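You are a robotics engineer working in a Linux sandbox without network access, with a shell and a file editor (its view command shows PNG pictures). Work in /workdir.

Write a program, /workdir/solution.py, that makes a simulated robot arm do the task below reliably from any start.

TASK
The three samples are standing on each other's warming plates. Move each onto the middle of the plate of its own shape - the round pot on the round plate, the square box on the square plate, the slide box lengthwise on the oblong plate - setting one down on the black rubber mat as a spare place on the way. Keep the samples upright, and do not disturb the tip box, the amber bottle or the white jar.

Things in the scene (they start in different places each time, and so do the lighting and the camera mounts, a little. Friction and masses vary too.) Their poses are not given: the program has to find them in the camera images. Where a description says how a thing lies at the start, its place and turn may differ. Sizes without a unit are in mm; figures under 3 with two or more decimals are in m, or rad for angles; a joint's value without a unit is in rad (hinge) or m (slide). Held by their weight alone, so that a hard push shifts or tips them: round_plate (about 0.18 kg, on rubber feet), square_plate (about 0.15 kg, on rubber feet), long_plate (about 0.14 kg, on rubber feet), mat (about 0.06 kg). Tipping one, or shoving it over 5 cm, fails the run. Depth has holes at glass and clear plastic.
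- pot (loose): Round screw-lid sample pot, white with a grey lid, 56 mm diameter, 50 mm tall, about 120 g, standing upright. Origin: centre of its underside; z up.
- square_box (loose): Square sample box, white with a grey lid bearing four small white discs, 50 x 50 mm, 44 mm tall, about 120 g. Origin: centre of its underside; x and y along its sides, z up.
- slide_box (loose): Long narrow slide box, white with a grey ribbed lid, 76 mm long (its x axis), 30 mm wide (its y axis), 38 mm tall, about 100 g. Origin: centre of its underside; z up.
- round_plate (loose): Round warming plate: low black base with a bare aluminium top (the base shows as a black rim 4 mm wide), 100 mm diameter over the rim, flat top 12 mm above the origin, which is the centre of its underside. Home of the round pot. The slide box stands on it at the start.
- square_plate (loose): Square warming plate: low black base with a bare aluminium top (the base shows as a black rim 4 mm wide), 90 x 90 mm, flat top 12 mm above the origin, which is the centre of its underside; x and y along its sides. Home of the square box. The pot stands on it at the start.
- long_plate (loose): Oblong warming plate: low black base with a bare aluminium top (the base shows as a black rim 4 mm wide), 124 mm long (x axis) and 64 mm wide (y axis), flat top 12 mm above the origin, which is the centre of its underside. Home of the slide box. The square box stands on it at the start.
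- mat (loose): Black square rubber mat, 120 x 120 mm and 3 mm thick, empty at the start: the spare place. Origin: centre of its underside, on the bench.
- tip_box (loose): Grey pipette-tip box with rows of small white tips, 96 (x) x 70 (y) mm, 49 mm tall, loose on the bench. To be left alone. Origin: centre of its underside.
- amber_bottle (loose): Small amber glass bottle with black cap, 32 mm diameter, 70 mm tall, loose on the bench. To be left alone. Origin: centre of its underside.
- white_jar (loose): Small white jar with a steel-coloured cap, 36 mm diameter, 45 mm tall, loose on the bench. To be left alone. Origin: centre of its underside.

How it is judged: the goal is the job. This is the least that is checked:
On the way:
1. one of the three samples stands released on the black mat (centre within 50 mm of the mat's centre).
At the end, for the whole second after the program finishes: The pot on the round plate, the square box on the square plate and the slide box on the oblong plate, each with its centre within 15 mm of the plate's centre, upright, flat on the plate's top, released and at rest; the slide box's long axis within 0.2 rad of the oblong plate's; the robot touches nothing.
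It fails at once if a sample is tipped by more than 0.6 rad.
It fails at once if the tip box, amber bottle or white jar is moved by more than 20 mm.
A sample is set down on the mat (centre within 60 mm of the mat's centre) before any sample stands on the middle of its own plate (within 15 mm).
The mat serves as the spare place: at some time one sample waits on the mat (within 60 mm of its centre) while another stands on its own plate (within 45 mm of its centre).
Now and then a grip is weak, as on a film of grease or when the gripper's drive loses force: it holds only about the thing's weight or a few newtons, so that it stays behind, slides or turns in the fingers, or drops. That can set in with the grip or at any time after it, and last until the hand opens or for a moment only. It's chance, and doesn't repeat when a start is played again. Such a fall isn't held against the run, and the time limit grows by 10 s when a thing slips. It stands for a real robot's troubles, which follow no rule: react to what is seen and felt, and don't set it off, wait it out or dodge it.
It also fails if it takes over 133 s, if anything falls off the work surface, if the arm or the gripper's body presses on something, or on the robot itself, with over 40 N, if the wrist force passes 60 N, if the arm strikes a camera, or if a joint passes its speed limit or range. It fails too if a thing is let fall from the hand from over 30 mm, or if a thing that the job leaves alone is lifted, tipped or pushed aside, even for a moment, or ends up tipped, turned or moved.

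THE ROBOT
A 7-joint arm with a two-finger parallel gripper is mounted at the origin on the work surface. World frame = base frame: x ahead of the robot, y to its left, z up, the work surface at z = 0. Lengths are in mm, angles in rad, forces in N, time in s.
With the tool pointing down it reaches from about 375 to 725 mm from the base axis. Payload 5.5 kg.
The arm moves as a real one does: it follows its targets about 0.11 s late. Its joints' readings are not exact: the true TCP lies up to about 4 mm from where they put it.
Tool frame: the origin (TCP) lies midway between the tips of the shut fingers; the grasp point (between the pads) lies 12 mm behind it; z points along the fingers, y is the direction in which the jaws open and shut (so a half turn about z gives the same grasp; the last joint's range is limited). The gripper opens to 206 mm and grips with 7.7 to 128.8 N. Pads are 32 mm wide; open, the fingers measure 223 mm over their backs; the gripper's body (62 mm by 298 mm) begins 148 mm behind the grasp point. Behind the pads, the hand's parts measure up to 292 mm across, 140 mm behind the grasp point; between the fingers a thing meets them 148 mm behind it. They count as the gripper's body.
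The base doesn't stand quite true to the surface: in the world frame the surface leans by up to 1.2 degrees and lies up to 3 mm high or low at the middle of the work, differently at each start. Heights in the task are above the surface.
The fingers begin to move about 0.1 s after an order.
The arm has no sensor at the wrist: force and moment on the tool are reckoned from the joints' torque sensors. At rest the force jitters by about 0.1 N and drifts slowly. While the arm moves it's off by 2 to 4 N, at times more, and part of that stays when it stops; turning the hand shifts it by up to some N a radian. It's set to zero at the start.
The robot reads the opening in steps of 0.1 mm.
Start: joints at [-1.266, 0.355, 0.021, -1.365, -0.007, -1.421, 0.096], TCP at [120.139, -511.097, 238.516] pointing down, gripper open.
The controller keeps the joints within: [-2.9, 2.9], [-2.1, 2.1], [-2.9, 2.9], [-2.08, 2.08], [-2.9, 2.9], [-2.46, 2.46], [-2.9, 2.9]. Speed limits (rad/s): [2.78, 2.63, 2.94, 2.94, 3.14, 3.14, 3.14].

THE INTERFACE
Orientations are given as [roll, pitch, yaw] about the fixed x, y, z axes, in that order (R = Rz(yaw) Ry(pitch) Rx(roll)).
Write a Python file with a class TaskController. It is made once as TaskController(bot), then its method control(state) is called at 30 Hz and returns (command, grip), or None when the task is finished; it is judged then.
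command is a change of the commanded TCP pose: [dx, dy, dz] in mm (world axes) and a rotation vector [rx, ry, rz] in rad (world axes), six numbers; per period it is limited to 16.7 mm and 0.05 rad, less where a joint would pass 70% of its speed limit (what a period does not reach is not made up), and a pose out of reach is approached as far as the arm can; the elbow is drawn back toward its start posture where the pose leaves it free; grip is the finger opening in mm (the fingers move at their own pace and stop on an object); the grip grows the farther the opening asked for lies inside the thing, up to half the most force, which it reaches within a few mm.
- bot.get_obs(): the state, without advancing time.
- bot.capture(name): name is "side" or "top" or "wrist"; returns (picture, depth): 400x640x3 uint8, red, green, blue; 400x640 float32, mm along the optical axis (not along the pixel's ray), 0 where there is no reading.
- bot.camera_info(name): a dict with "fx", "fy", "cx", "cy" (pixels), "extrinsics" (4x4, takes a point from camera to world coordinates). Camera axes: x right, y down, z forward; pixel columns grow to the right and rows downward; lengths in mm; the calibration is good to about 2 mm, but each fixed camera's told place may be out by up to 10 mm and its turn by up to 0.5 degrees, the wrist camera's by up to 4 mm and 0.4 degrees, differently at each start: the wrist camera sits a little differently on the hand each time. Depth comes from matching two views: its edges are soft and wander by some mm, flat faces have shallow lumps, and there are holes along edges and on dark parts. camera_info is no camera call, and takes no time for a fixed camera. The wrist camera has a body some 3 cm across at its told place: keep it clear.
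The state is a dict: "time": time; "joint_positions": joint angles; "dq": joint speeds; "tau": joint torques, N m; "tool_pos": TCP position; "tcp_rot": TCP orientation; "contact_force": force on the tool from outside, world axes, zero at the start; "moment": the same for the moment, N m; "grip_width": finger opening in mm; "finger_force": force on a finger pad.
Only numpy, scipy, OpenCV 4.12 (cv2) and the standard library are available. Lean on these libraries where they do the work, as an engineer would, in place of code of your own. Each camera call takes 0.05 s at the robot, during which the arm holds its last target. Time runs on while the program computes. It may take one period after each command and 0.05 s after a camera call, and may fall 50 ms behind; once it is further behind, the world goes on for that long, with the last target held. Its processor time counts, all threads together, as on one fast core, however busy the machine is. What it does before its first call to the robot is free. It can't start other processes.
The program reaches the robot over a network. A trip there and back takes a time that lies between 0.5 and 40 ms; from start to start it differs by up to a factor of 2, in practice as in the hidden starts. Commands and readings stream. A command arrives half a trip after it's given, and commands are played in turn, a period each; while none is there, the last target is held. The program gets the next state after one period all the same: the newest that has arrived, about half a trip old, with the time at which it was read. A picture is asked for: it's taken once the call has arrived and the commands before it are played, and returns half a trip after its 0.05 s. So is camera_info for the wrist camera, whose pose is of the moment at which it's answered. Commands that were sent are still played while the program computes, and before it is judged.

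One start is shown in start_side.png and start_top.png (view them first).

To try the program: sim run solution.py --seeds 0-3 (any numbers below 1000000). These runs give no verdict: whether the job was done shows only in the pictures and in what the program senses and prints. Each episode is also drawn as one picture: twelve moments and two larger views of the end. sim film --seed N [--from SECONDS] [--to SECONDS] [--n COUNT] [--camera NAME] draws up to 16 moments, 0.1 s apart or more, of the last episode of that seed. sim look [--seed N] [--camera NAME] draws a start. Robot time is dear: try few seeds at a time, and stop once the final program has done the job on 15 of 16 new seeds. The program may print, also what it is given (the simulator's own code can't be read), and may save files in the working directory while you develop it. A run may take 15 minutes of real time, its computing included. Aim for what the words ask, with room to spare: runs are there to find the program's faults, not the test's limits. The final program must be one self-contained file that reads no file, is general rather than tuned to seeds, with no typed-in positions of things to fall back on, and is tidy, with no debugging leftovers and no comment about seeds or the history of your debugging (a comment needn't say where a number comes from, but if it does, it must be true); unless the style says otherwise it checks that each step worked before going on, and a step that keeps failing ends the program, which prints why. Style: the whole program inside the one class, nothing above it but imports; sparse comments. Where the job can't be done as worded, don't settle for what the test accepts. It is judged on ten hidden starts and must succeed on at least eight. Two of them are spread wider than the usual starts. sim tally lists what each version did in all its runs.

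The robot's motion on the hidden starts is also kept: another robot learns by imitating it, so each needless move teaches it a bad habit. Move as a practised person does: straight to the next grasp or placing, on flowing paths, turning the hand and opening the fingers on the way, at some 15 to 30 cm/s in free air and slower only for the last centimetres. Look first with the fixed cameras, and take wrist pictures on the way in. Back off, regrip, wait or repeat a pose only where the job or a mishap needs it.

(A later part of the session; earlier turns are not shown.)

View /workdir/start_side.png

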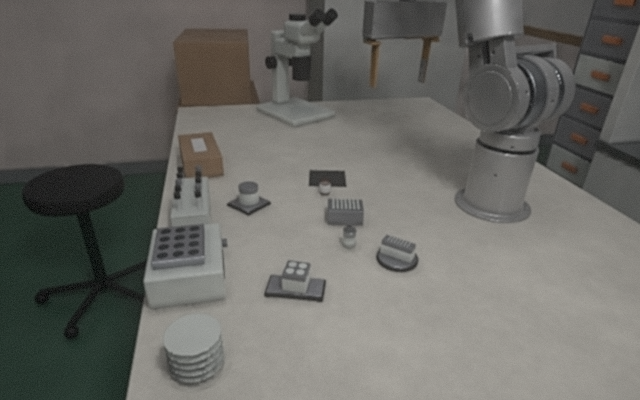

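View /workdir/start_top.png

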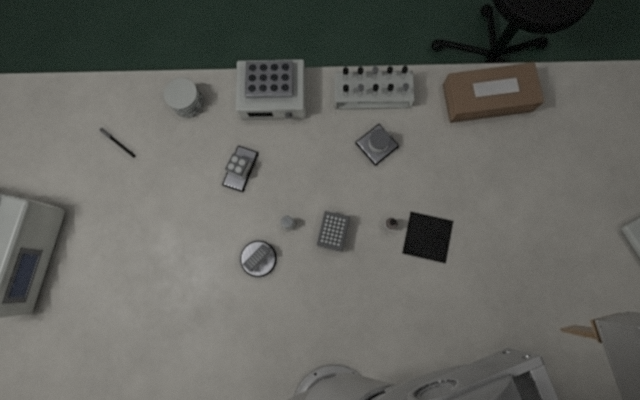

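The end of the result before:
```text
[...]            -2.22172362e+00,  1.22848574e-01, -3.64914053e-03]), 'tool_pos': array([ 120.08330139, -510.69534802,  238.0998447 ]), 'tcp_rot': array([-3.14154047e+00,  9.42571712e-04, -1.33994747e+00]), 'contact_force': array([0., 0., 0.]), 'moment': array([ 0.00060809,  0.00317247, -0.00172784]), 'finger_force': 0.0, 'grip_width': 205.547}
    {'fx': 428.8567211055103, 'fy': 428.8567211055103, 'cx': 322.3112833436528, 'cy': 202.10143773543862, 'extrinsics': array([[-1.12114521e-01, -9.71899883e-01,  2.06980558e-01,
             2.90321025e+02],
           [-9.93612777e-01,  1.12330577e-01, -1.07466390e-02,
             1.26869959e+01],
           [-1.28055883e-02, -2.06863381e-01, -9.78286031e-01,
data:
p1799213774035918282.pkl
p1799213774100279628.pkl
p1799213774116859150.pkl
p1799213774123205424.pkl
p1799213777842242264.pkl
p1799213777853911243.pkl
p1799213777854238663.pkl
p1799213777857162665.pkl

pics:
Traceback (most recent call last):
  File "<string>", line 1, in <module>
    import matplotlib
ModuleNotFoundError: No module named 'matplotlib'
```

```bash
cd /workdir; cat > v.py <<'E'
import pickle,glob,cv2,numpy as np
F=sorted(glob.glob('data/p*.pkl'))
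D=[pickle.load(open(f,'rb')) for f in F]
ims=[d['top'][0][0][...,::-1] for d in D]
cv2.imwrite('a.png',np.vstack([np.hstack(ims[i:i+2]) for i in range(0,8,2)]))
def cloud(dep,i):
    v,u=np.mgrid[:400,:640]
    p=np.stack([(u-i['cx'])/i['fx']*dep,(v-i['cy'])/i['fy']*dep,dep],-1)
    return p@i['extrinsics'][:3,:3].T+i['extrinsics'][:3,3]
rows=[]
for d in D[:2]:
    im,dep=d['top'][0];P=cloud(dep,d['top_i'])
    h=cv2.applyColorMap(np.clip((P[...,2]+15)*3,0,255).astype('u1'),cv2.COLORMAP_TURBO);h[dep==0]=0
    rows.append(np.hstack([cv2.resize(x[90:310,180:480],None,fx=3,fy=3,interpolation=cv2.INTER_NEAREST) for x in (im[...,::-1],h)]))
cv2.imwrite('b.png',np.vstack(rows))
cv2.imwrite('c.png',np.vstack([np.hstack([d['wrist'][0][0][...,::-1],d['side'][0][0][...,::-1]]) for d in D[:2]]))
E
python3 v.py
```

View /workdir/a.png

View /workdir/b.png

View /workdir/c.png

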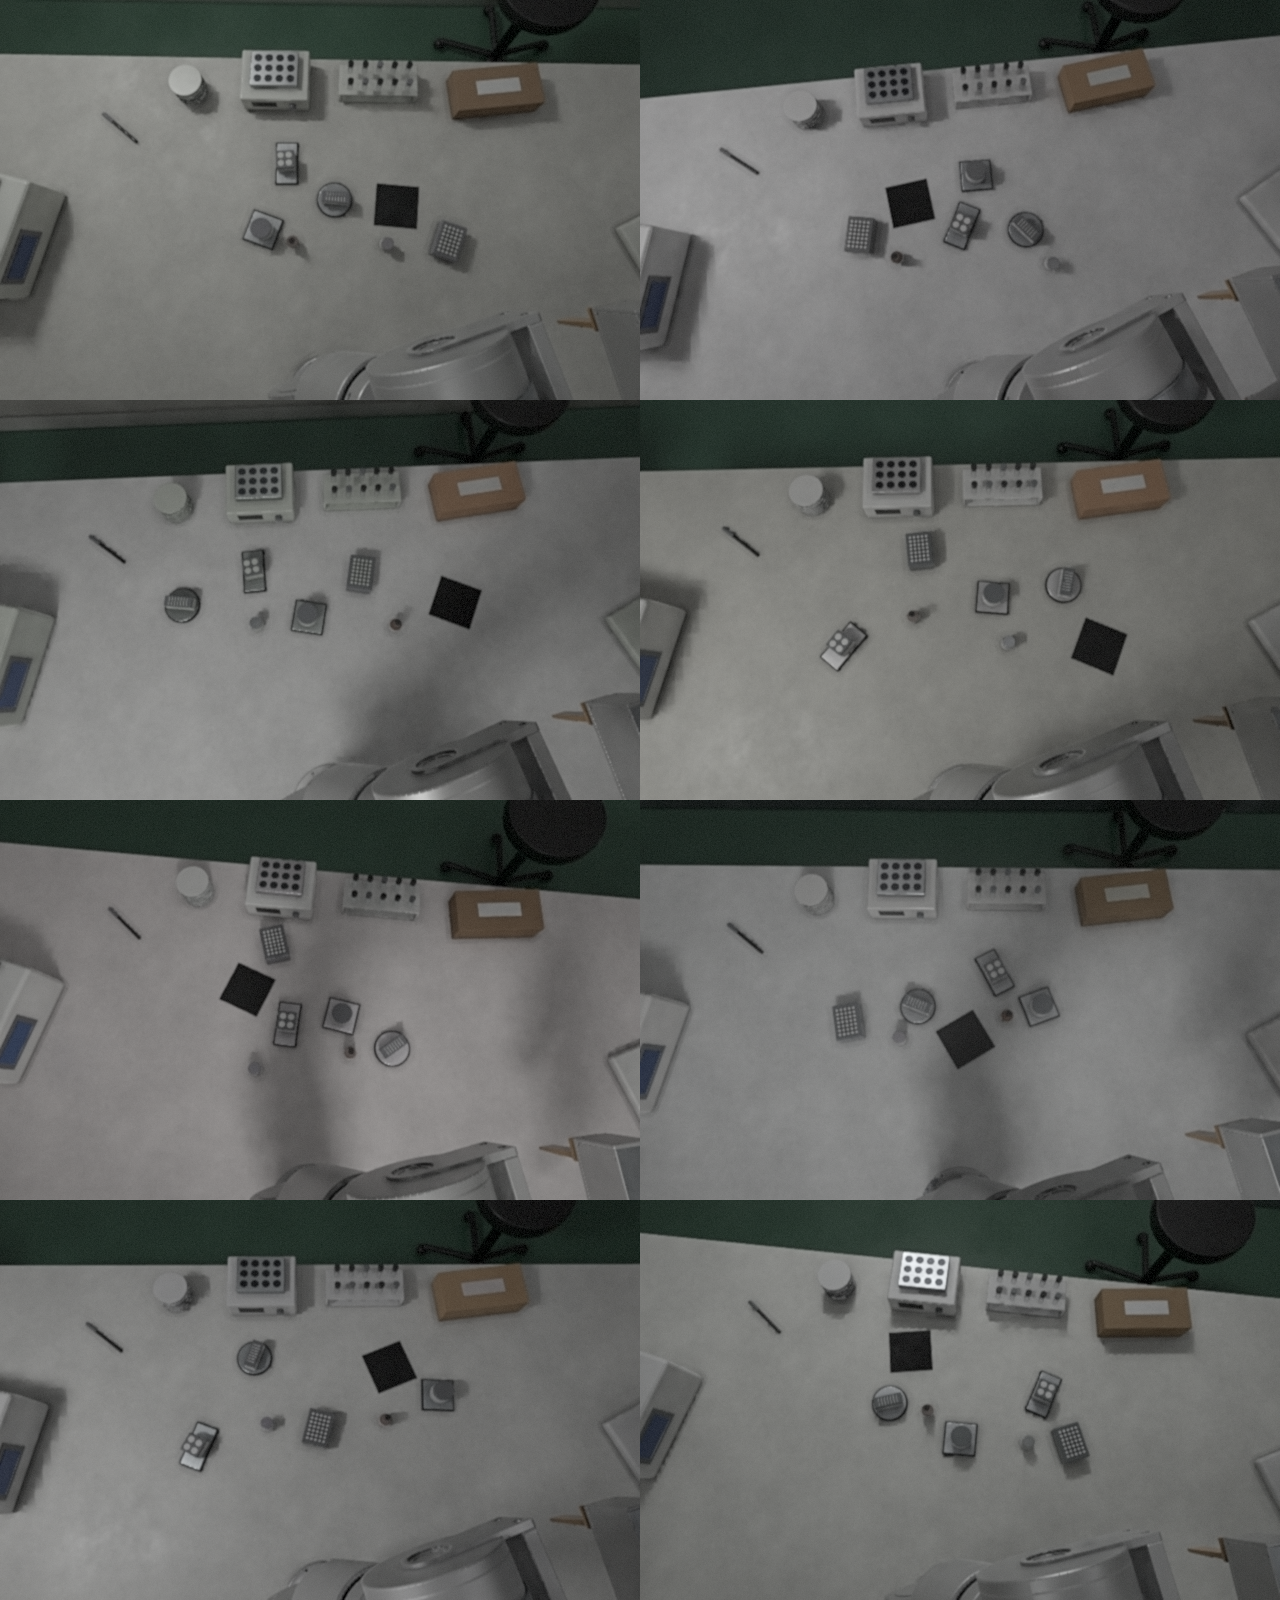

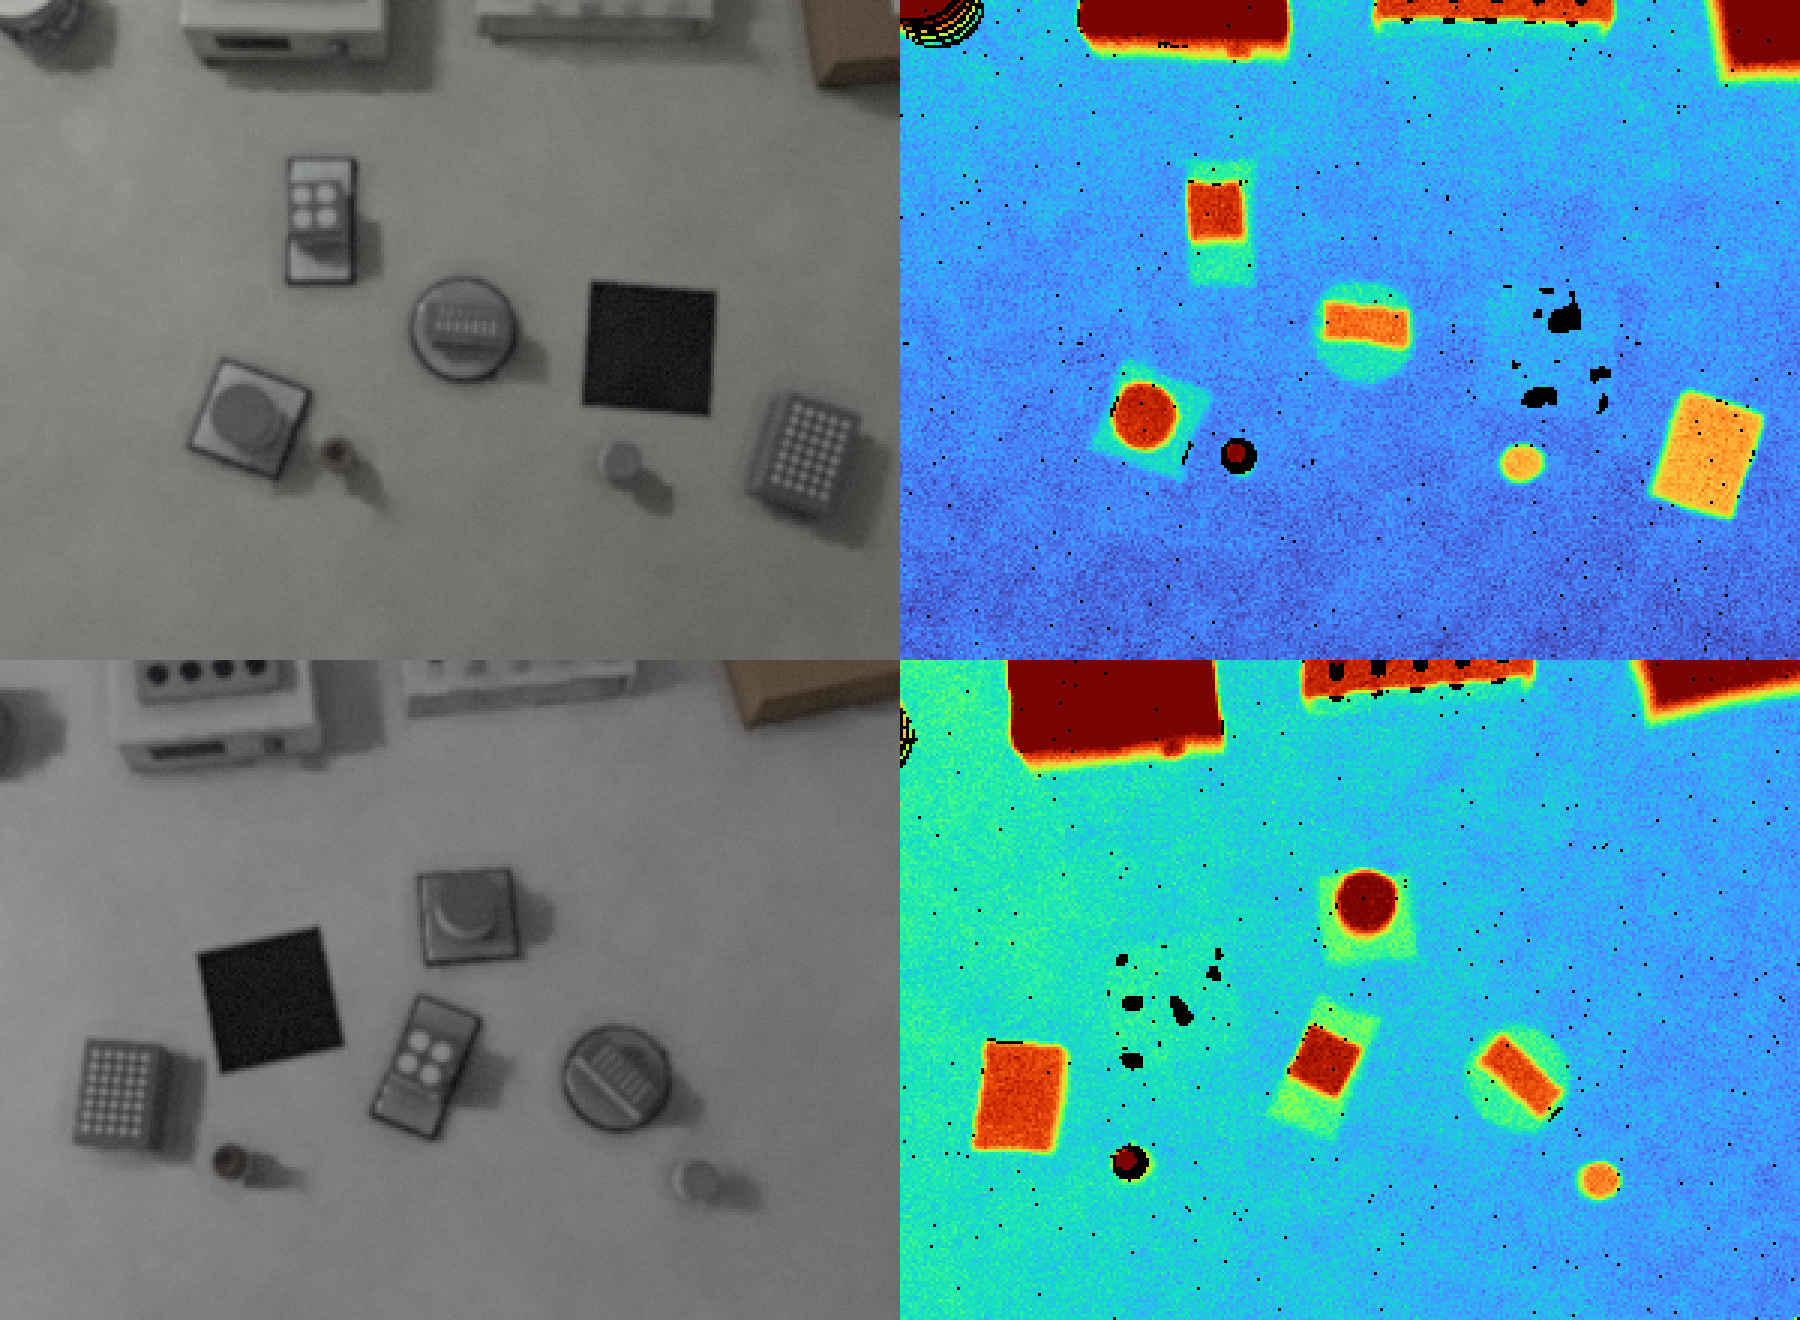

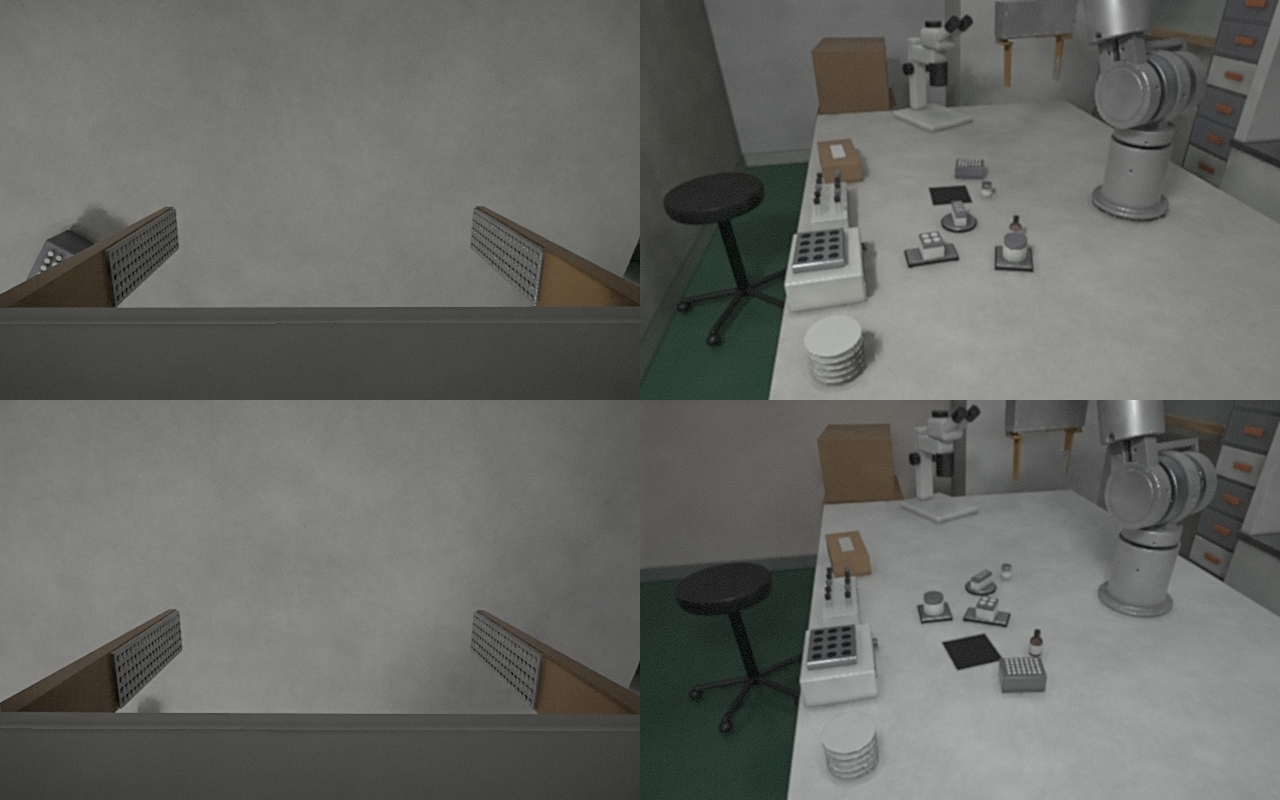

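```bash
cd /workdir; cat > t1.py <<'E'
from v import *
for d in D:
    im,dep=d['top'][0];P=cloud(dep,d['top_i'])
    r=np.hypot(P[...,0],P[...,1]); ok=(dep>0)&(r>300)&(r<800)&(P[...,0]>100)
    Q=P[ok&(abs(P[...,2])<35)][::7];A=np.c_[Q[:,:2],np.ones(len(Q))];k=np.ones(len(Q),bool)
    for t in (12,6,4,3,3):
        c=np.linalg.lstsq(A[k],Q[k,2],rcond=None)[0];k=abs(A@c-Q[:,2])<t
    H=P[...,2]-P[...,:2]@c[:2]-c[2]
    print('plane',c.round(4),np.std((A@c-Q[:,2])[k]).round(2))
    n,L=cv2.connectedComponents(((dep>0)&(H>28)&(r<900)&(r>300)&(H<200)).astype('u1'))
    for i in range(1,n):
        m=L==i
        if m.sum()<15: continue
        top=np.percentile(H[m],70); q=P[m&(H>top-8)][:,:2].astype('f4')
        (x,y),(a,b),an=cv2.minAreaRect(q)
        print('  %.0f %.0f r %.0f az %.2f top %.1f  %.0fx%.0f fill %.2f'%(x,y,np.hypot(x,y),np.arctan2(y,x),top,max(a,b),min(a,b),cv2.contourArea(cv2.convexHull(q))/(a*b+1)))
E
python3 t1.py
cat > probe2.py <<'E'
import numpy as np, pickle
from scipy.spatial.transform import Rotation as Ro
class TaskController:
    def __init__(s, bot):
        s.bot=bot; o=bot.get_obs(); s.p=np.r_[o['tool_pos'],o['tcp_rot'][2]]; s.log=[]; s.pics=[]; s.g=s.run(); s.w=206
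    def go(s,q,T,pic=()):
        a=s.p.copy(); n=int(T*30)
        for i in range(1,n+1):
            u=i/n; b=a+(np.array(q)-a)*(10*u**3-15*u**4+6*u**5); d=b-s.p; s.p=b
            yield [d[0],d[1],d[2],0,0,d[3]],s.w
            if i in pic:
                o0=s.bot.get_obs(); c=s.bot.capture('wrist'); o1=s.bot.get_obs(); inf=s.bot.camera_info('wrist'); o2=s.bot.get_obs()
                s.pics.append((c,inf,o0,o1,o2)); print(o0['time'],o1['time'],o2['time'])
    def run(s):
        s.top=(s.bot.capture('top'),s.bot.camera_info('top'))
        s.w=90
        yield from s.go([520,0,160,0],3)
        yield from s.go(s.p,.6,[17])
        yield from s.go([520,0,320,0],1.2,[15])
        yield from s.go(s.p,.6,[17])
        yield from s.go([520,0,160,0],1.2,[15])
        yield from s.go([520,150,130,1.0],1.5,[20])
        yield from s.go(s.p,.6,[17])
        yield from s.go([520,-150,130,-.3],2)
        yield from s.go(s.p,.6,[17])
        for q in ([780,0,130,0],[700,0,220,0],[330,0,220,0],[330,0,120,0]):
            yield from s.go(q,2.5); yield from s.go(s.p,.5)
            print(q,s.st['tool_pos'].round(1),s.st['tcp_rot'].round(3),s.st['joint_positions'].round(2))
            s.p[:3]=s.st['tool_pos']
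        pickle.dump((s.log,s.pics,s.top),open('/workdir/data/m.pkl','wb'))
    def control(s,st):
        s.st=st; r=next(s.g,None); s.log.append((st,s.p.copy())); return r
E
sim run probe2.py --seeds 0
```

```text
plane [ 1.8200e-02  1.0000e-04 -8.6211e+00] 1.56
  849 163 r 865 az 0.19 top 91.7  134x75 fill 0.85
  852 -127 r 861 az -0.15 top 54.7  217x86 fill 0.87
  882 -126 r 891 az -0.14 top 96.5  14x10 fill 0.74
  879 -167 r 895 az -0.19 top 98.2  9x8 fill 0.78
  803 394 r 894 az 0.46 top 76.0  54x10 fill 0.67
  782 -383 r 871 az -0.46 top 70.8  124x56 fill 0.58
  622 129 r 635 az 0.20 top 57.1  51x47 fill 0.93
  521 -12 r 521 az -0.02 top 50.2  74x31 fill 0.90
  378 789 r 875 az 1.12 top 130.3  248x36 fill 0.57
  432 183 r 469 az 0.40 top 62.5  54x49 fill 0.80
  411 -317 r 519 az -0.66 top 46.2  97x70 fill 0.96
  399 100 r 412 az 0.25 top 71.8  13x13 fill 0.88
  399 -152 r 428 az -0.36 top 44.1  31x27 fill 0.79
  211 -537 r 577 az -1.20 top 144.9  38x2 fill 0.50
plane [0.0064 0.0153 4.7969] 1.57
  885 -122 r 894 az -0.14 top 100.0  11x8 fill 0.64
  853 -122 r 862 az -0.14 top 56.0  216x80 fill 0.84
  857 167 r 873 az 0.19 top 90.8  138x68 fill 0.85
  807 -386 r 895 az -0.45 top 69.9  102x65 fill 0.56
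  613 -44 r 615 az -0.07 top 63.2  52x49 fill 0.80
  473 10 r 473 az 0.02 top 56.7  48x47 fill 0.95
  441 -164 r 471 az -0.35 top 50.4  71x29 fill 0.94
  473 284 r 552 az 0.54 top 46.1  94x68 fill 0.95
  376 784 r 870 az 1.12 top 112.3  214x14 fill 0.83
  403 190 r 445 az 0.44 top 69.8  15x13 fill 0.77
  342 -221 r 407 az -0.57 top 45.4  28x28 fill 0.78
plane [-2.0400e-02  5.4000e-03  7.6691e+00] 1.56
  848 181 r 867 az 0.21 top 91.7  133x81 fill 0.88
  850 -110 r 857 az -0.13 top 55.5  218x93 fill 0.90
  873 -189 r 893 az -0.21 top 96.6  14x9 fill 0.69
  778 -376 r 864 az -0.45 top 69.9  159x73 fill 0.57
  793 413 r 894 az 0.48 top 76.2  49x11 fill 0.75
  627 208 r 660 az 0.32 top 55.2  52x49 fill 0.89
  599 -93 r 606 az -0.15 top 46.5  94x67 fill 0.96
  537 408 r 675 az 0.65 top 50.5  74x30 fill 0.89
  487 59 r 491 az 0.12 top 63.4  54x48 fill 0.78
  472 200 r 512 az 0.40 top 44.3  29x28 fill 0.81
  394 -797 r 889 az -1.11 top 31.2  127x21 fill 0.88
  451 -176 r 485 az -0.37 top 68.5  15x12 fill 0.76
  368 797 r 877 az 1.14 top 112.0  199x18 fill 0.67
  255 -667 r 714 az -1.20 top 152.0  19x0 fill 0.43
plane [-3.1000e-03  1.2700e-02  7.3643e+00] 1.55
  855 -123 r 864 az -0.14 top 55.5  216x79 fill 0.87
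  887 -86 r 891 az -0.10 top 97.3  14x14 fill 0.70
  886 -124 r 895 az -0.14 top 98.2  11x8 fill 0.66
  857 168 r 873 az 0.19 top 90.7  138x68 fill 0.82
  784 -381 r 872 az -0.45 top 70.0  125x57 fill 0.57
  681 112 r 690 az 0.16 top 46.3  97x65 fill 0.94
  576 -283 r 642 az -0.46 top 50.5  74x31 fill 0.94
  550 -82 r 556 az -0.15 top 62.3  52x46 fill 0.79
  496 130 r 512 az 0.26 top 68.8  15x13 fill 0.79
  399 779 r 876 az 1.10 top 91.1  162x11 fill 0.79
  430 319 r 535 az 0.64 top 56.7  52x51 fill 0.92
  420 -119 r 437 az -0.28 top 44.9  32x29 fill 0.80
plane [-1.4100e-02 -1.1000e-03  3.0927e+00] 1.56
  848 170 r 864 az 0.20 top 91.5  135x78 fill 0.85
  853 -120 r 861 az -0.14 top 55.9  217x88 fill 0.89
  875 -158 r 889 az -0.18 top 98.2  12x9 fill 0.80
  874 -198 r 896 az -0.22 top 98.0  9x5 fill 0.67
  799 403 r 895 az 0.47 top 76.2  45x9 fill 0.73
  778 -383 r 867 az -0.46 top 69.6  153x67 fill 0.54
  687 174 r 709 az 0.25 top 46.8  102x67 fill 0.93
  386 792 r 881 az 1.12 top 120.1  190x27 fill 0.61
  498 -32 r 499 az -0.07 top 62.6  51x49 fill 0.79
  469 114 r 482 az 0.24 top 56.6  48x47 fill 0.91
  424 -177 r 459 az -0.40 top 50.9  76x27 fill 0.91
  398 -63 r 403 az -0.16 top 69.5  16x13 fill 0.78
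  334 187 r 383 az 0.51 top 44.6  30x24 fill 0.77
  398 -799 r 893 az -1.11 top 31.1  82x14 fill 0.85
  349 -825 r 896 az -1.17 top 31.1  20x8 fill 0.71
  257 -683 r 730 az -1.21 top 120.7  56x1 fill 0.71
plane [-1.39000e-02 -8.00000e-04  1.31222e+01] 1.57
  851 167 r 867 az 0.19 top 91.9  134x79 fill 0.84
  853 -121 r 862 az -0.14 top 55.6  217x86 fill 0.89
  879 -160 r 894 az -0.18 top 97.0  13x11 fill 0.75
  806 -390 r 895 az -0.45 top 70.3  115x74 fill 0.55
  800 399 r 894 az 0.46 top 76.7  55x12 fill 0.75
  620 -90 r 627 az -0.14 top 55.9  51x51 fill 0.93
  526 120 r 539 az 0.22 top 51.0  74x30 fill 0.92
  526 -213 r 567 az -0.39 top 62.6  54x46 fill 0.79
  477 305 r 566 az 0.57 top 46.5  96x72 fill 0.94
  400 775 r 872 az 1.09 top 102.9  183x15 fill 0.75
  498 -122 r 513 az -0.24 top 69.6  16x15 fill 0.77
  435 164 r 465 az 0.36 top 43.2  32x27 fill 0.81
plane [-1.7000e-03  1.7900e-02 -7.8732e+00] 1.56
  853 163 r 869 az 0.19 top 91.7  133x74 fill 0.85
  853 -125 r 862 az -0.15 top 54.8  215x85 fill 0.90
  881 -123 r 890 az -0.14 top 98.2  16x11 fill 0.75
  881 -165 r 896 az -0.19 top 97.3  9x8 fill 0.73
  779 -384 r 869 az -0.46 top 70.3  130x63 fill 0.58
  804 395 r 896 az 0.46 top 77.3  44x7 fill 0.69
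  656 187 r 682 az 0.28 top 50.8  73x31 fill 0.88
  543 -324 r 632 az -0.54 top 61.9  53x51 fill 0.79
  448 15 r 448 az 0.03 top 46.6  96x66 fill 0.93
  406 776 r 875 az 1.09 top 102.6  168x11 fill 0.80
  471 -168 r 500 az -0.34 top 69.9  16x13 fill 0.81
  465 149 r 488 az 0.31 top 45.6  27x24 fill 0.84
  408 340 r 531 az 0.69 top 56.7  51x48 fill 0.94
  374 -815 r 897 az -1.14 top 32.1  49x6 fill 0.71
plane [ 0.0158  0.0158 -8.0631] 1.57
  851 170 r 868 az 0.20 top 91.8  136x75 fill 0.86
  855 -121 r 863 az -0.14 top 55.0  215x84 fill 0.87
  880 -161 r 895 az -0.18 top 100.2  9x9 fill 0.75
  802 398 r 895 az 0.46 top 76.2  52x10 fill 0.71
  799 399 r 893 az 0.46 top 61.7  52x9 fill 0.63
  786 -378 r 872 az -0.45 top 69.5  125x57 fill 0.58
  402 782 r 879 az 1.10 top 121.1  196x29 fill 0.58
  581 -195 r 613 az -0.32 top 56.1  52x47 fill 0.90
  507 223 r 553 az 0.41 top 50.7  75x32 fill 0.89
  493 113 r 506 az 0.23 top 69.3  14x14 fill 0.86
  452 -273 r 529 az -0.54 top 46.8  96x71 fill 0.95
  431 17 r 432 az 0.04 top 62.8  52x50 fill 0.78
  440 -161 r 469 az -0.35 top 46.0  31x28 fill 0.81
  211 -547 r 586 az -1.20 top 139.4  15x1 fill 0.62
seed 0: ran (25.14 s)
  peaks (forces smoothed over 0.04 s; joint_speed as a share of its limit): {'wrist_N': 3.15, 'joint_speed': 0.3}
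  printed:
    3.625 3.6833 3.6917
    4.225 4.2833 4.2917
    5.5583 5.6167 5.625
    6.1583 6.225 6.2333
    7.6 7.6583 7.6667
    9.0667 9.1333 9.1333
    11.7333 11.7917 11.8
    [780, 0, 130, 0] [778.5   2.4 130.2] [3.141 0.004 0.004] [-0.01  1.06  0.41 -0.33 -0.37 -1.77  0.12]
    [700, 0, 220, 0] [701.3  -4.1 220.1] [ 3.141e+00  0.000e+00 -2.000e-03] [-0.04  0.76  0.28 -0.72 -0.19 -1.68  0.15]
    [330, 0, 220, 0] [329.3   1.2 220.1] [-3.141 -0.    -0.   ] [ 0.23 -0.04 -0.08 -1.89 -0.   -1.29  0.15]
    [330, 0, 120, 0] [3.311e+02 1.000e-01 1.201e+02] [-3.141 -0.     0.   ] [ 0.35  0.1  -0.22 -2.05  0.03 -0.99  0.12]
seed 0 drawn, picture: /workdir/pics/film_9_0.png
1 run
```

```bash
cd /workdir; cat > t2.py <<'E'
from v import *
from scipy.spatial.transform import Rotation as Ro
np.set_printoptions(precision=2,suppress=True,linewidth=160)
log,pics,top=pickle.load(open('data/m.pkl','rb'))
rows=[]
for (im,dep),inf,o0,o1,o2 in pics:
    P=cloud(dep,inf); Q=P[(dep>0)&(abs(P[...,2])<25)&(P[...,0]<760)][::7];A=np.c_[Q[:,:2]-[520,0],np.ones(len(Q))];k=np.ones(len(Q),bool)
    for t in (12,6,4,3,2,2):
        c=np.linalg.lstsq(A[k],Q[k,2],rcond=None)[0];k=abs(A@c-Q[:,2])<t
    H=P[...,2]-(P[...,:2]-[520,0])@c[:2]-c[2]
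    T=np.eye(4);T[:3,:3]=Ro.from_euler('xyz',o2['tcp_rot']).as_matrix();T[:3,3]=o2['tool_pos']
    X=np.linalg.inv(T)@inf['extrinsics']
    print(c*[100,100,1],np.std((A@c-Q[:,2])[k]).round(2),o0['tool_pos'],o1['tool_pos'],o2['tool_pos'],X[:3,3],Ro.from_matrix(X[:3,:3]).as_rotvec()*57.3)
    h=cv2.applyColorMap(np.clip((H+5)*3.5,0,255).astype('u1'),cv2.COLORMAP_TURBO);h[dep==0]=0
    rows.append(np.hstack([im[...,::-1],h]))
cv2.imwrite('a.png',np.vstack([rows[i] for i in (0,2,5,6)]))
for st,p in log[20:230:4]: print('%.3f'%st['time'],p,st['tool_pos']-p[:3],st['contact_force'],st['grip_width'])
print([ (l[0]['grip_width']) for l in log[:50]])
E
python3 t2.py
```

View /workdir/a.png

```text
[-0.85  1.99  2.  ] 0.78 [520.07  -0.7  160.43] [520.07  -0.62 160.42] [520.08  -0.63 160.43] [  79.82   -0.65 -257.6 ] [-9.6  -9.62 89.61]
[-0.74  1.99 12.53] 0.81 [517.65  -0.48 188.67] [518.19  -0.44 200.89] [518.43  -0.43 202.67] [  79.74   -0.65 -255.78] [-9.63 -9.64 89.6 ]
[-0.9   2.    1.31] 0.91 [520.03  -0.26 321.07] [520.02  -0.26 320.75] [520.02  -0.28 320.71] [  79.82   -0.65 -257.61] [-9.6  -9.62 89.61]
[ -1.04   1.98 -10.66] 0.88 [521.16  -0.45 289.76] [520.19  -0.55 275.75] [519.86  -0.6  274.06] [  79.98   -0.67 -259.36] [-9.56 -9.59 89.61]
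[-1.09  1.84 -0.3 ] 0.78 [520.27  39.47 152.93] [520.25  49.49 151.13] [520.22  50.91 150.87] [  79.83   -0.65 -257.61] [-9.6  -9.62 89.61]
[-1.27  1.4   1.68] 0.76 [520.48 149.5  130.42] [520.52 149.57 130.43] [520.52 149.57 130.43] [  79.83   -0.65 -257.61] [-9.6  -9.62 89.61]
[-0.58  2.2   3.91] 0.79 [ 519.95 -150.21  130.08] [ 519.8  -150.23  130.26] [ 519.8  -150.21  130.29] [  79.83   -0.64 -257.6 ] [-9.6  -9.62 89.61]
0.725 [ 154.76 -466.4   231.33   -1.22] [-16.7  -19.69   3.28] [-1.8  -0.87 -0.89] 91.164
0.858 [ 174.05 -441.77  227.56   -1.16] [-20.34 -25.4    4.26] [-1.36 -1.99  0.4 ] 90.094
0.992 [ 197.54 -411.77  222.98   -1.08] [-24.49 -30.83   5.12] [-1.29 -0.73 -0.55] 89.987
1.125 [ 224.69 -377.09  217.67   -0.99] [-28.59 -35.49   5.81] [-2.63 -0.93 -0.44] 89.987
1.258 [ 254.77 -338.68  211.8    -0.89] [-31.98 -39.25   6.45] [-2.76 -1.61  0.67] 89.987
1.392 [ 286.89 -297.68  205.53   -0.78] [-34.41 -41.87   6.96] [-3.45  0.06 -1.84] 89.987
1.525 [ 320.04 -255.35  199.05   -0.67] [-35.82 -43.2    7.28] [-4.11 -1.1   0.59] 89.987
1.658 [ 353.19 -213.01  192.58   -0.56] [-36.09 -43.21   7.41] [-3.68 -0.04 -1.42] 89.987
1.792 [ 385.3  -172.01  186.31   -0.45] [-35.01 -41.99   8.13] [-4.6  -0.97 -0.96] 89.987
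1.925 [ 415.38 -133.6   180.43   -0.35] [-33.19 -39.42   9.47] [-3.44 -1.24 -0.36] 89.987
2.058 [442.54 -98.92 175.13  -0.26] [-33.32 -34.83   7.27] [-5.88 -1.67 -1.51] 89.987
2.192 [466.03 -68.92 170.54  -0.18] [-29.2  -30.16   6.54] [-5.28 -1.87 -0.2 ] 89.987
2.325 [485.32 -44.29 166.77  -0.12] [-24.21 -24.59   5.89] [-5.92 -2.14 -0.5 ] 89.987
2.458 [500.11 -25.4  163.89  -0.07] [-18.2  -18.4    4.94] [-6.05 -2.02 -0.67] 89.987
2.592 [510.41 -12.25 161.87  -0.03] [-11.37 -12.04   4.02] [-5.12 -1.92 -0.46] 89.987
2.725 [516.58  -4.37 160.67  -0.01] [-6.35 -6.17  2.91] [-6.43 -3.42 -1.22] 89.987
2.858 [519.37  -0.8  160.12  -0.  ] [-2.01 -0.56  1.44] [-6.48 -2.8  -0.5 ] 89.987
2.992 [519.99  -0.01 160.    -0.  ] [-0.52 -0.72  0.57] [-6.35 -2.82 -0.36] 89.987
3.125 [520.   0. 160.   0.] [ 0.19 -2.73  0.73] [-5.58 -2.39 -1.08] 89.987
3.258 [520.   0. 160.   0.] [ 0.14 -2.33  0.83] [-5.46 -2.77 -0.68] 89.987
3.392 [520.   0. 160.   0.] [ 0.12 -1.43  0.69] [-5.65 -3.23 -0.45] 89.987
3.525 [520.   0. 160.   0.] [ 0.11 -0.9   0.51] [-5.93 -3.04 -0.46] 89.987
3.725 [520.     0.   160.03   0.  ] [ 0.09 -0.66  0.39] [-6.12 -3.18 -0.59] 89.987
3.858 [520.     0.   163.44   0.  ] [-0.04 -0.25 -3.  ] [-5.96 -3.32 -0.72] 89.987
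3.992 [520.     0.   176.56   0.  ] [ -1.27  -0.61 -13.62] [-6.43 -2.59 -1.7 ] 89.987
4.125 [520.     0.   200.43   0.  ] [ -2.6   -0.7  -27.74] [-5.7  -2.94 -3.31] 89.987
4.325 [520.     0.   231.68   0.  ] [  0.25  -0.3  -22.56] [-8.05 -2.53  0.47] 89.987
4.458 [520.     0.   264.54   0.  ] [ -1.08  -0.69 -36.26] [-5.91 -2.81 -4.17] 89.987
4.592 [520.     0.   292.72   0.  ] [ -2.2   -2.14 -33.18] [-6.64 -2.68 -1.48] 89.987
4.725 [520.    0.  311.4   0. ] [  1.17  -3.61 -20.48] [-6.33 -2.33  0.18] 89.987
4.858 [520.     0.   319.19   0.  ] [ 1.87 -3.68 -8.21] [-6.26 -3.52 -0.77] 89.987
4.992 [520.   0. 320.   0.] [ 1.7  -1.97 -0.3 ] [-6.37 -3.38 -1.02] 89.987
5.125 [520.   0. 320.   0.] [0.34 1.47 0.24] [-6.32 -3.   -1.45] 89.987
5.258 [520.   0. 320.   0.] [-0.85  0.67  0.36] [-6.31 -3.52 -0.84] 89.987
5.392 [520.   0. 320.   0.] [-0.74 -0.34  1.27] [-6.39 -2.68 -0.85] 89.987
5.525 [520.   0. 320.   0.] [-0.02 -0.27  1.24] [-6.42 -3.06 -0.92] 89.987
5.725 [520.     0.   319.19   0.  ] [-0.04 -0.4   1.2 ] [-6.35 -3.18 -0.71] 89.987
5.858 [520.    0.  311.4   0. ] [-0.5  -0.34  8.57] [-6.07 -2.62 -0.59] 89.987
5.992 [520.     0.   292.72   0.  ] [ 2.04 -0.42 22.55] [-5.91 -2.45  2.5 ] 89.987
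6.125 [520.     0.   264.54   0.  ] [ 1.64 -0.42 31.66] [-6.09 -2.17  0.67] 89.987
6.333 [520.     0.   231.68   0.  ] [-4.2  -1.06 28.69] [-8.49 -2.37  1.21] 89.987
6.467 [520.     0.   200.43   0.  ] [ 3.66  0.08 37.06] [-5.28 -2.18  2.64] 89.987
6.600 [520.     0.   176.56   0.  ] [-0.85 -0.68 26.9 ] [-6.42 -3.03 -0.28] 89.987
6.733 [520.     0.   163.44   0.  ] [-2.89 -0.71 14.07] [-6.   -2.13 -1.38] 89.987
6.867 [520.     0.   160.03   0.  ] [-2.18 -0.55  3.71] [-7.28 -1.48 -1.46] 89.987
7.000 [520.     0.4  159.92   0.  ] [-0.41 -0.81  0.7 ] [-7.25 -1.78 -0.08] 89.987
7.133 [520.     4.41 159.12   0.03] [-0.17 -4.59  1.58] [-7.66 -2.25  0.22] 89.987
7.267 [520.    14.66 157.07   0.1 ] [  0.94 -11.82   3.65] [-6.4  -2.62 -0.35] 89.987
7.400 [520.    31.48 153.7    0.21] [  1.05 -19.88   5.24] [-5.91 -5.96  0.05] 89.987
7.533 [520.    53.48 149.3    0.36] [  0.35 -24.53   5.68] [-5.12 -4.68 -0.06] 89.987
7.733 [520.    78.12 144.38   0.52] [ -0.34 -18.12   4.82] [-6.37 -3.11 -1.52] 89.987
7.867 [520.   102.38 139.52   0.68] [  0.58 -27.68   6.76] [-5.45 -7.75  0.65] 89.987
8.000 [520.   123.29 135.34   0.82] [  0.26 -23.44   5.87] [-6.81 -6.57  0.16] 89.987
[205.547, 205.547, 205.547, 205.547, 203.72799999999998, 198.59199999999998, 191.637, 183.933, 175.801, 167.45499999999998, 159.002, 150.54899999999998, 141.989, 133.536, 124.976, 116.416, 107.96300000000001, 99.72399999999999, 94.80199999999999, 92.341, 91.164, 90.629, 90.30799999999999, 90.094, 90.094, 89.987, 89.987, 89.987, 89.987, 89.987, 89.987, 89.987, 89.987, 89.987, 89.987, 89.987, 89.987, 89.987, 89.987, 89.987, 89.987, 89.987, 89.987, 89.987, 89.987, 89.987, 89.987, 89.987, 89.987, 89.987]
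```

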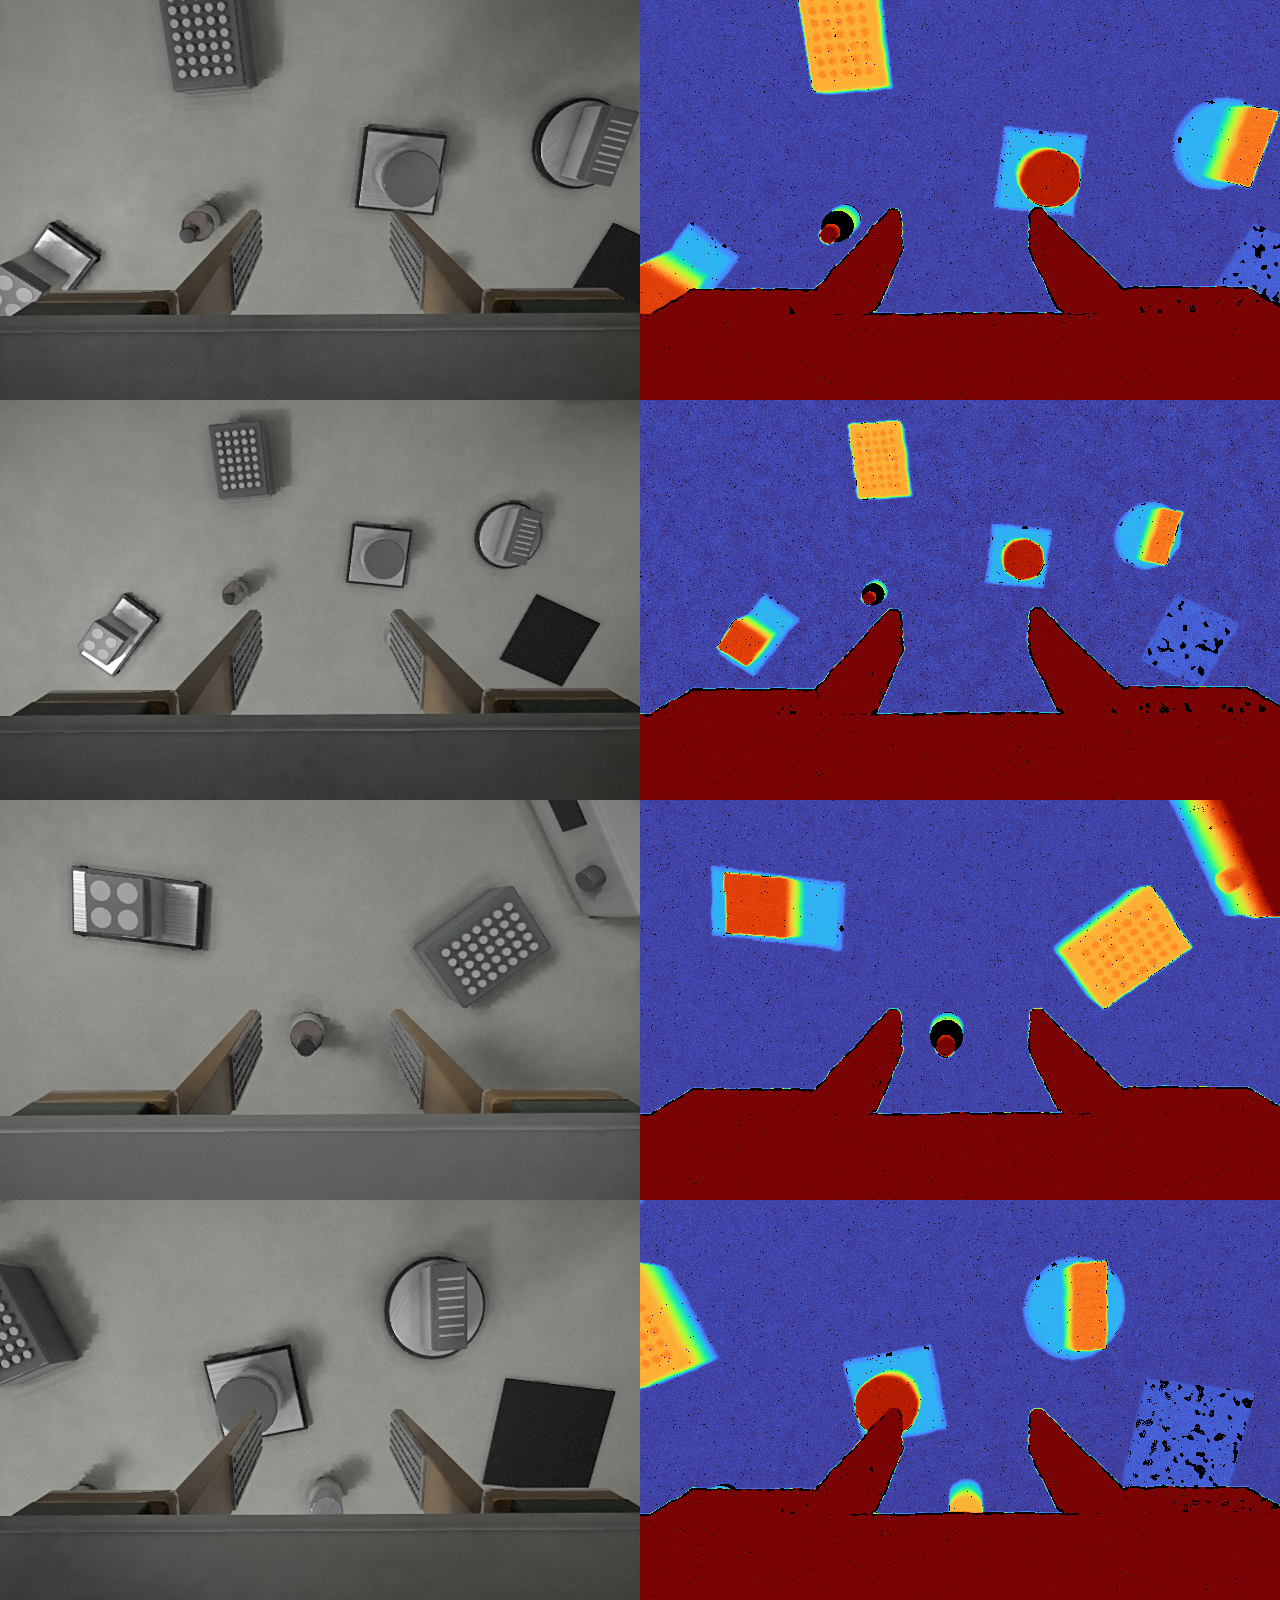

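```bash
cd /workdir; cat > t3.py <<'E'
from v import *
from scipy.spatial.transform import Rotation as Ro
np.set_printoptions(precision=2,suppress=True,linewidth=160)
rows=[]
for d in D:
  for k in (0,1):
    o=d['obs'];T=np.eye(4);T[:3,:3]=Ro.from_euler('xyz',o['tcp_rot']).as_matrix();T[:3,3]=o['tool_pos']
    i=dict(d['wrist_i']);i['extrinsics']=np.linalg.inv(T)@i['extrinsics']
    dep=d['wrist'][k][1];P=cloud(dep,i)[(dep>0)&(dep<330)]
    out=[]
    for s in (1,-1):
        Q=P[(P[:,1]*s>90)&(P[:,2]>-40)]
        pad=Q[(abs(Q[:,0])<9)&(Q[:,2]<-8)]
        fr=Q[Q[:,1]*s>np.median(pad[:,1])*s+4]
        out+=[np.median(pad[:,1]),np.percentile(Q[:,2],99),np.percentile(Q[:,0],95),np.percentile(Q[:,0],5),np.median(fr[:,0])]
    B=P[(abs(P[:,1])<80)&(P[:,2]<-140)]
    print(i['extrinsics'][:3,3],np.array(out),np.median(B[:,0]),np.percentile(B[:,2],99))
  im=np.zeros((500,900,3),'u1')
  for q in P[(P[:,1]>90)]:
      cv2.circle(im,(int(200+q[0]*3),int(450+q[2]*3)),0,(255,255,255)); cv2.circle(im,(int(200+q[1]*3),int(450+q[2]*3)),0,(0,255,255))
  cv2.line(im,(0,450),(900,450),(0,0,255));cv2.line(im,(200,0),(200,500),(0,0,255))
  rows.append(im)
cv2.imwrite('a.png',np.vstack([np.hstack(rows[:2]),np.hstack(rows[2:4])]))
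E
python3 t3.py
```

View /workdir/a.png

```text
[  79.93   -0.65 -257.78] [ 102.64   36.65   16.28  -13.01   11.21 -103.62   33.22   16.19  -18.56    5.6 ] 31.8421371440214 -168.89617983912376
[  79.93   -0.65 -257.78] [ 102.64   35.86   16.32  -12.8    10.58 -103.57   28.35   16.1   -15.42    6.48] 31.83249461427572 -169.45890128448954
[  79.82   -0.64 -257.61] [ 103.57   36.41   13.14  -18.34    5.64 -102.34   34.68   13.66  -18.57    3.62] 28.67992794817236 -166.33715904106134
[  79.82   -0.64 -257.61] [ 103.55   32.4    13.31  -16.69    7.15 -102.33   32.37   13.58  -15.49    7.88] 28.682772383346233 -166.62313765387475
[  79.83   -0.64 -257.61] [  99.93   31.03   14.57  -17.57    4.75 -106.2    30.61   14.12  -18.84    4.67] 30.0235082333622 -168.0854548308681
[  79.83   -0.64 -257.61] [  99.86   32.09   14.49  -13.96    8.26 -106.3    31.6    14.12  -17.3     5.51] 30.02221883539599 -168.06448575762604
[  79.95   -0.65 -257.8 ] [ 103.61   12.68   14.19  -14.12   10.81 -102.78   37.62   13.51  -18.86    3.31] 29.417580770350128 -167.70183812846844
[  79.95   -0.65 -257.8 ] [ 103.82   28.02   14.25  -15.7     6.45 -102.87   29.63   13.48  -17.47    6.56] 29.412762770789357 -167.67271232887728
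[  79.83   -0.64 -257.61] [ 102.88   31.74   17.57  -13.66   10.51 -103.39   38.29   16.7   -13.7    10.32] 32.55145346300513 -165.50628740505778
[  79.83   -0.64 -257.61] [ 103.03   23.36   17.53  -12.56   13.72 -103.33   30.57   16.72  -13.13   13.51] 32.55218769593641 -165.4320859274761
[  79.93   -0.66 -257.78] [ 103.88   32.47   16.1   -14.54   10.15 -102.43   35.04   15.33  -18.74    4.52] 31.37038184591149 -169.8321206806864
[  79.93   -0.66 -257.78] [ 104.08   31.97   16.    -17.58    3.93 -102.46   16.85   15.45  -13.99   11.24] 31.370799322899877 -169.54809273586062
[  79.83   -0.64 -257.61] [ 103.98   21.78   18.92  -10.8    11.2  -102.59   31.59   19.33  -10.38   14.63] 34.32874758428083 -167.00821969192233
[  79.83   -0.64 -257.61] [ 103.84   44.59   18.79   -9.57   13.04 -102.54   39.3    19.47  -10.76   11.41] 34.328370685090654 -166.98989409545493
[  79.83   -0.64 -257.62] [ 102.16   30.78   15.92  -16.96    4.16 -104.11   39.42   15.3   -15.68    8.03] 31.519193087226107 -168.68793043460022
[  79.83   -0.64 -257.62] [ 102.1    35.29   16.09  -15.07    7.97 -104.31   26.97   15.08  -14.16    4.59] 31.517772273063752 -168.92592748221725
```

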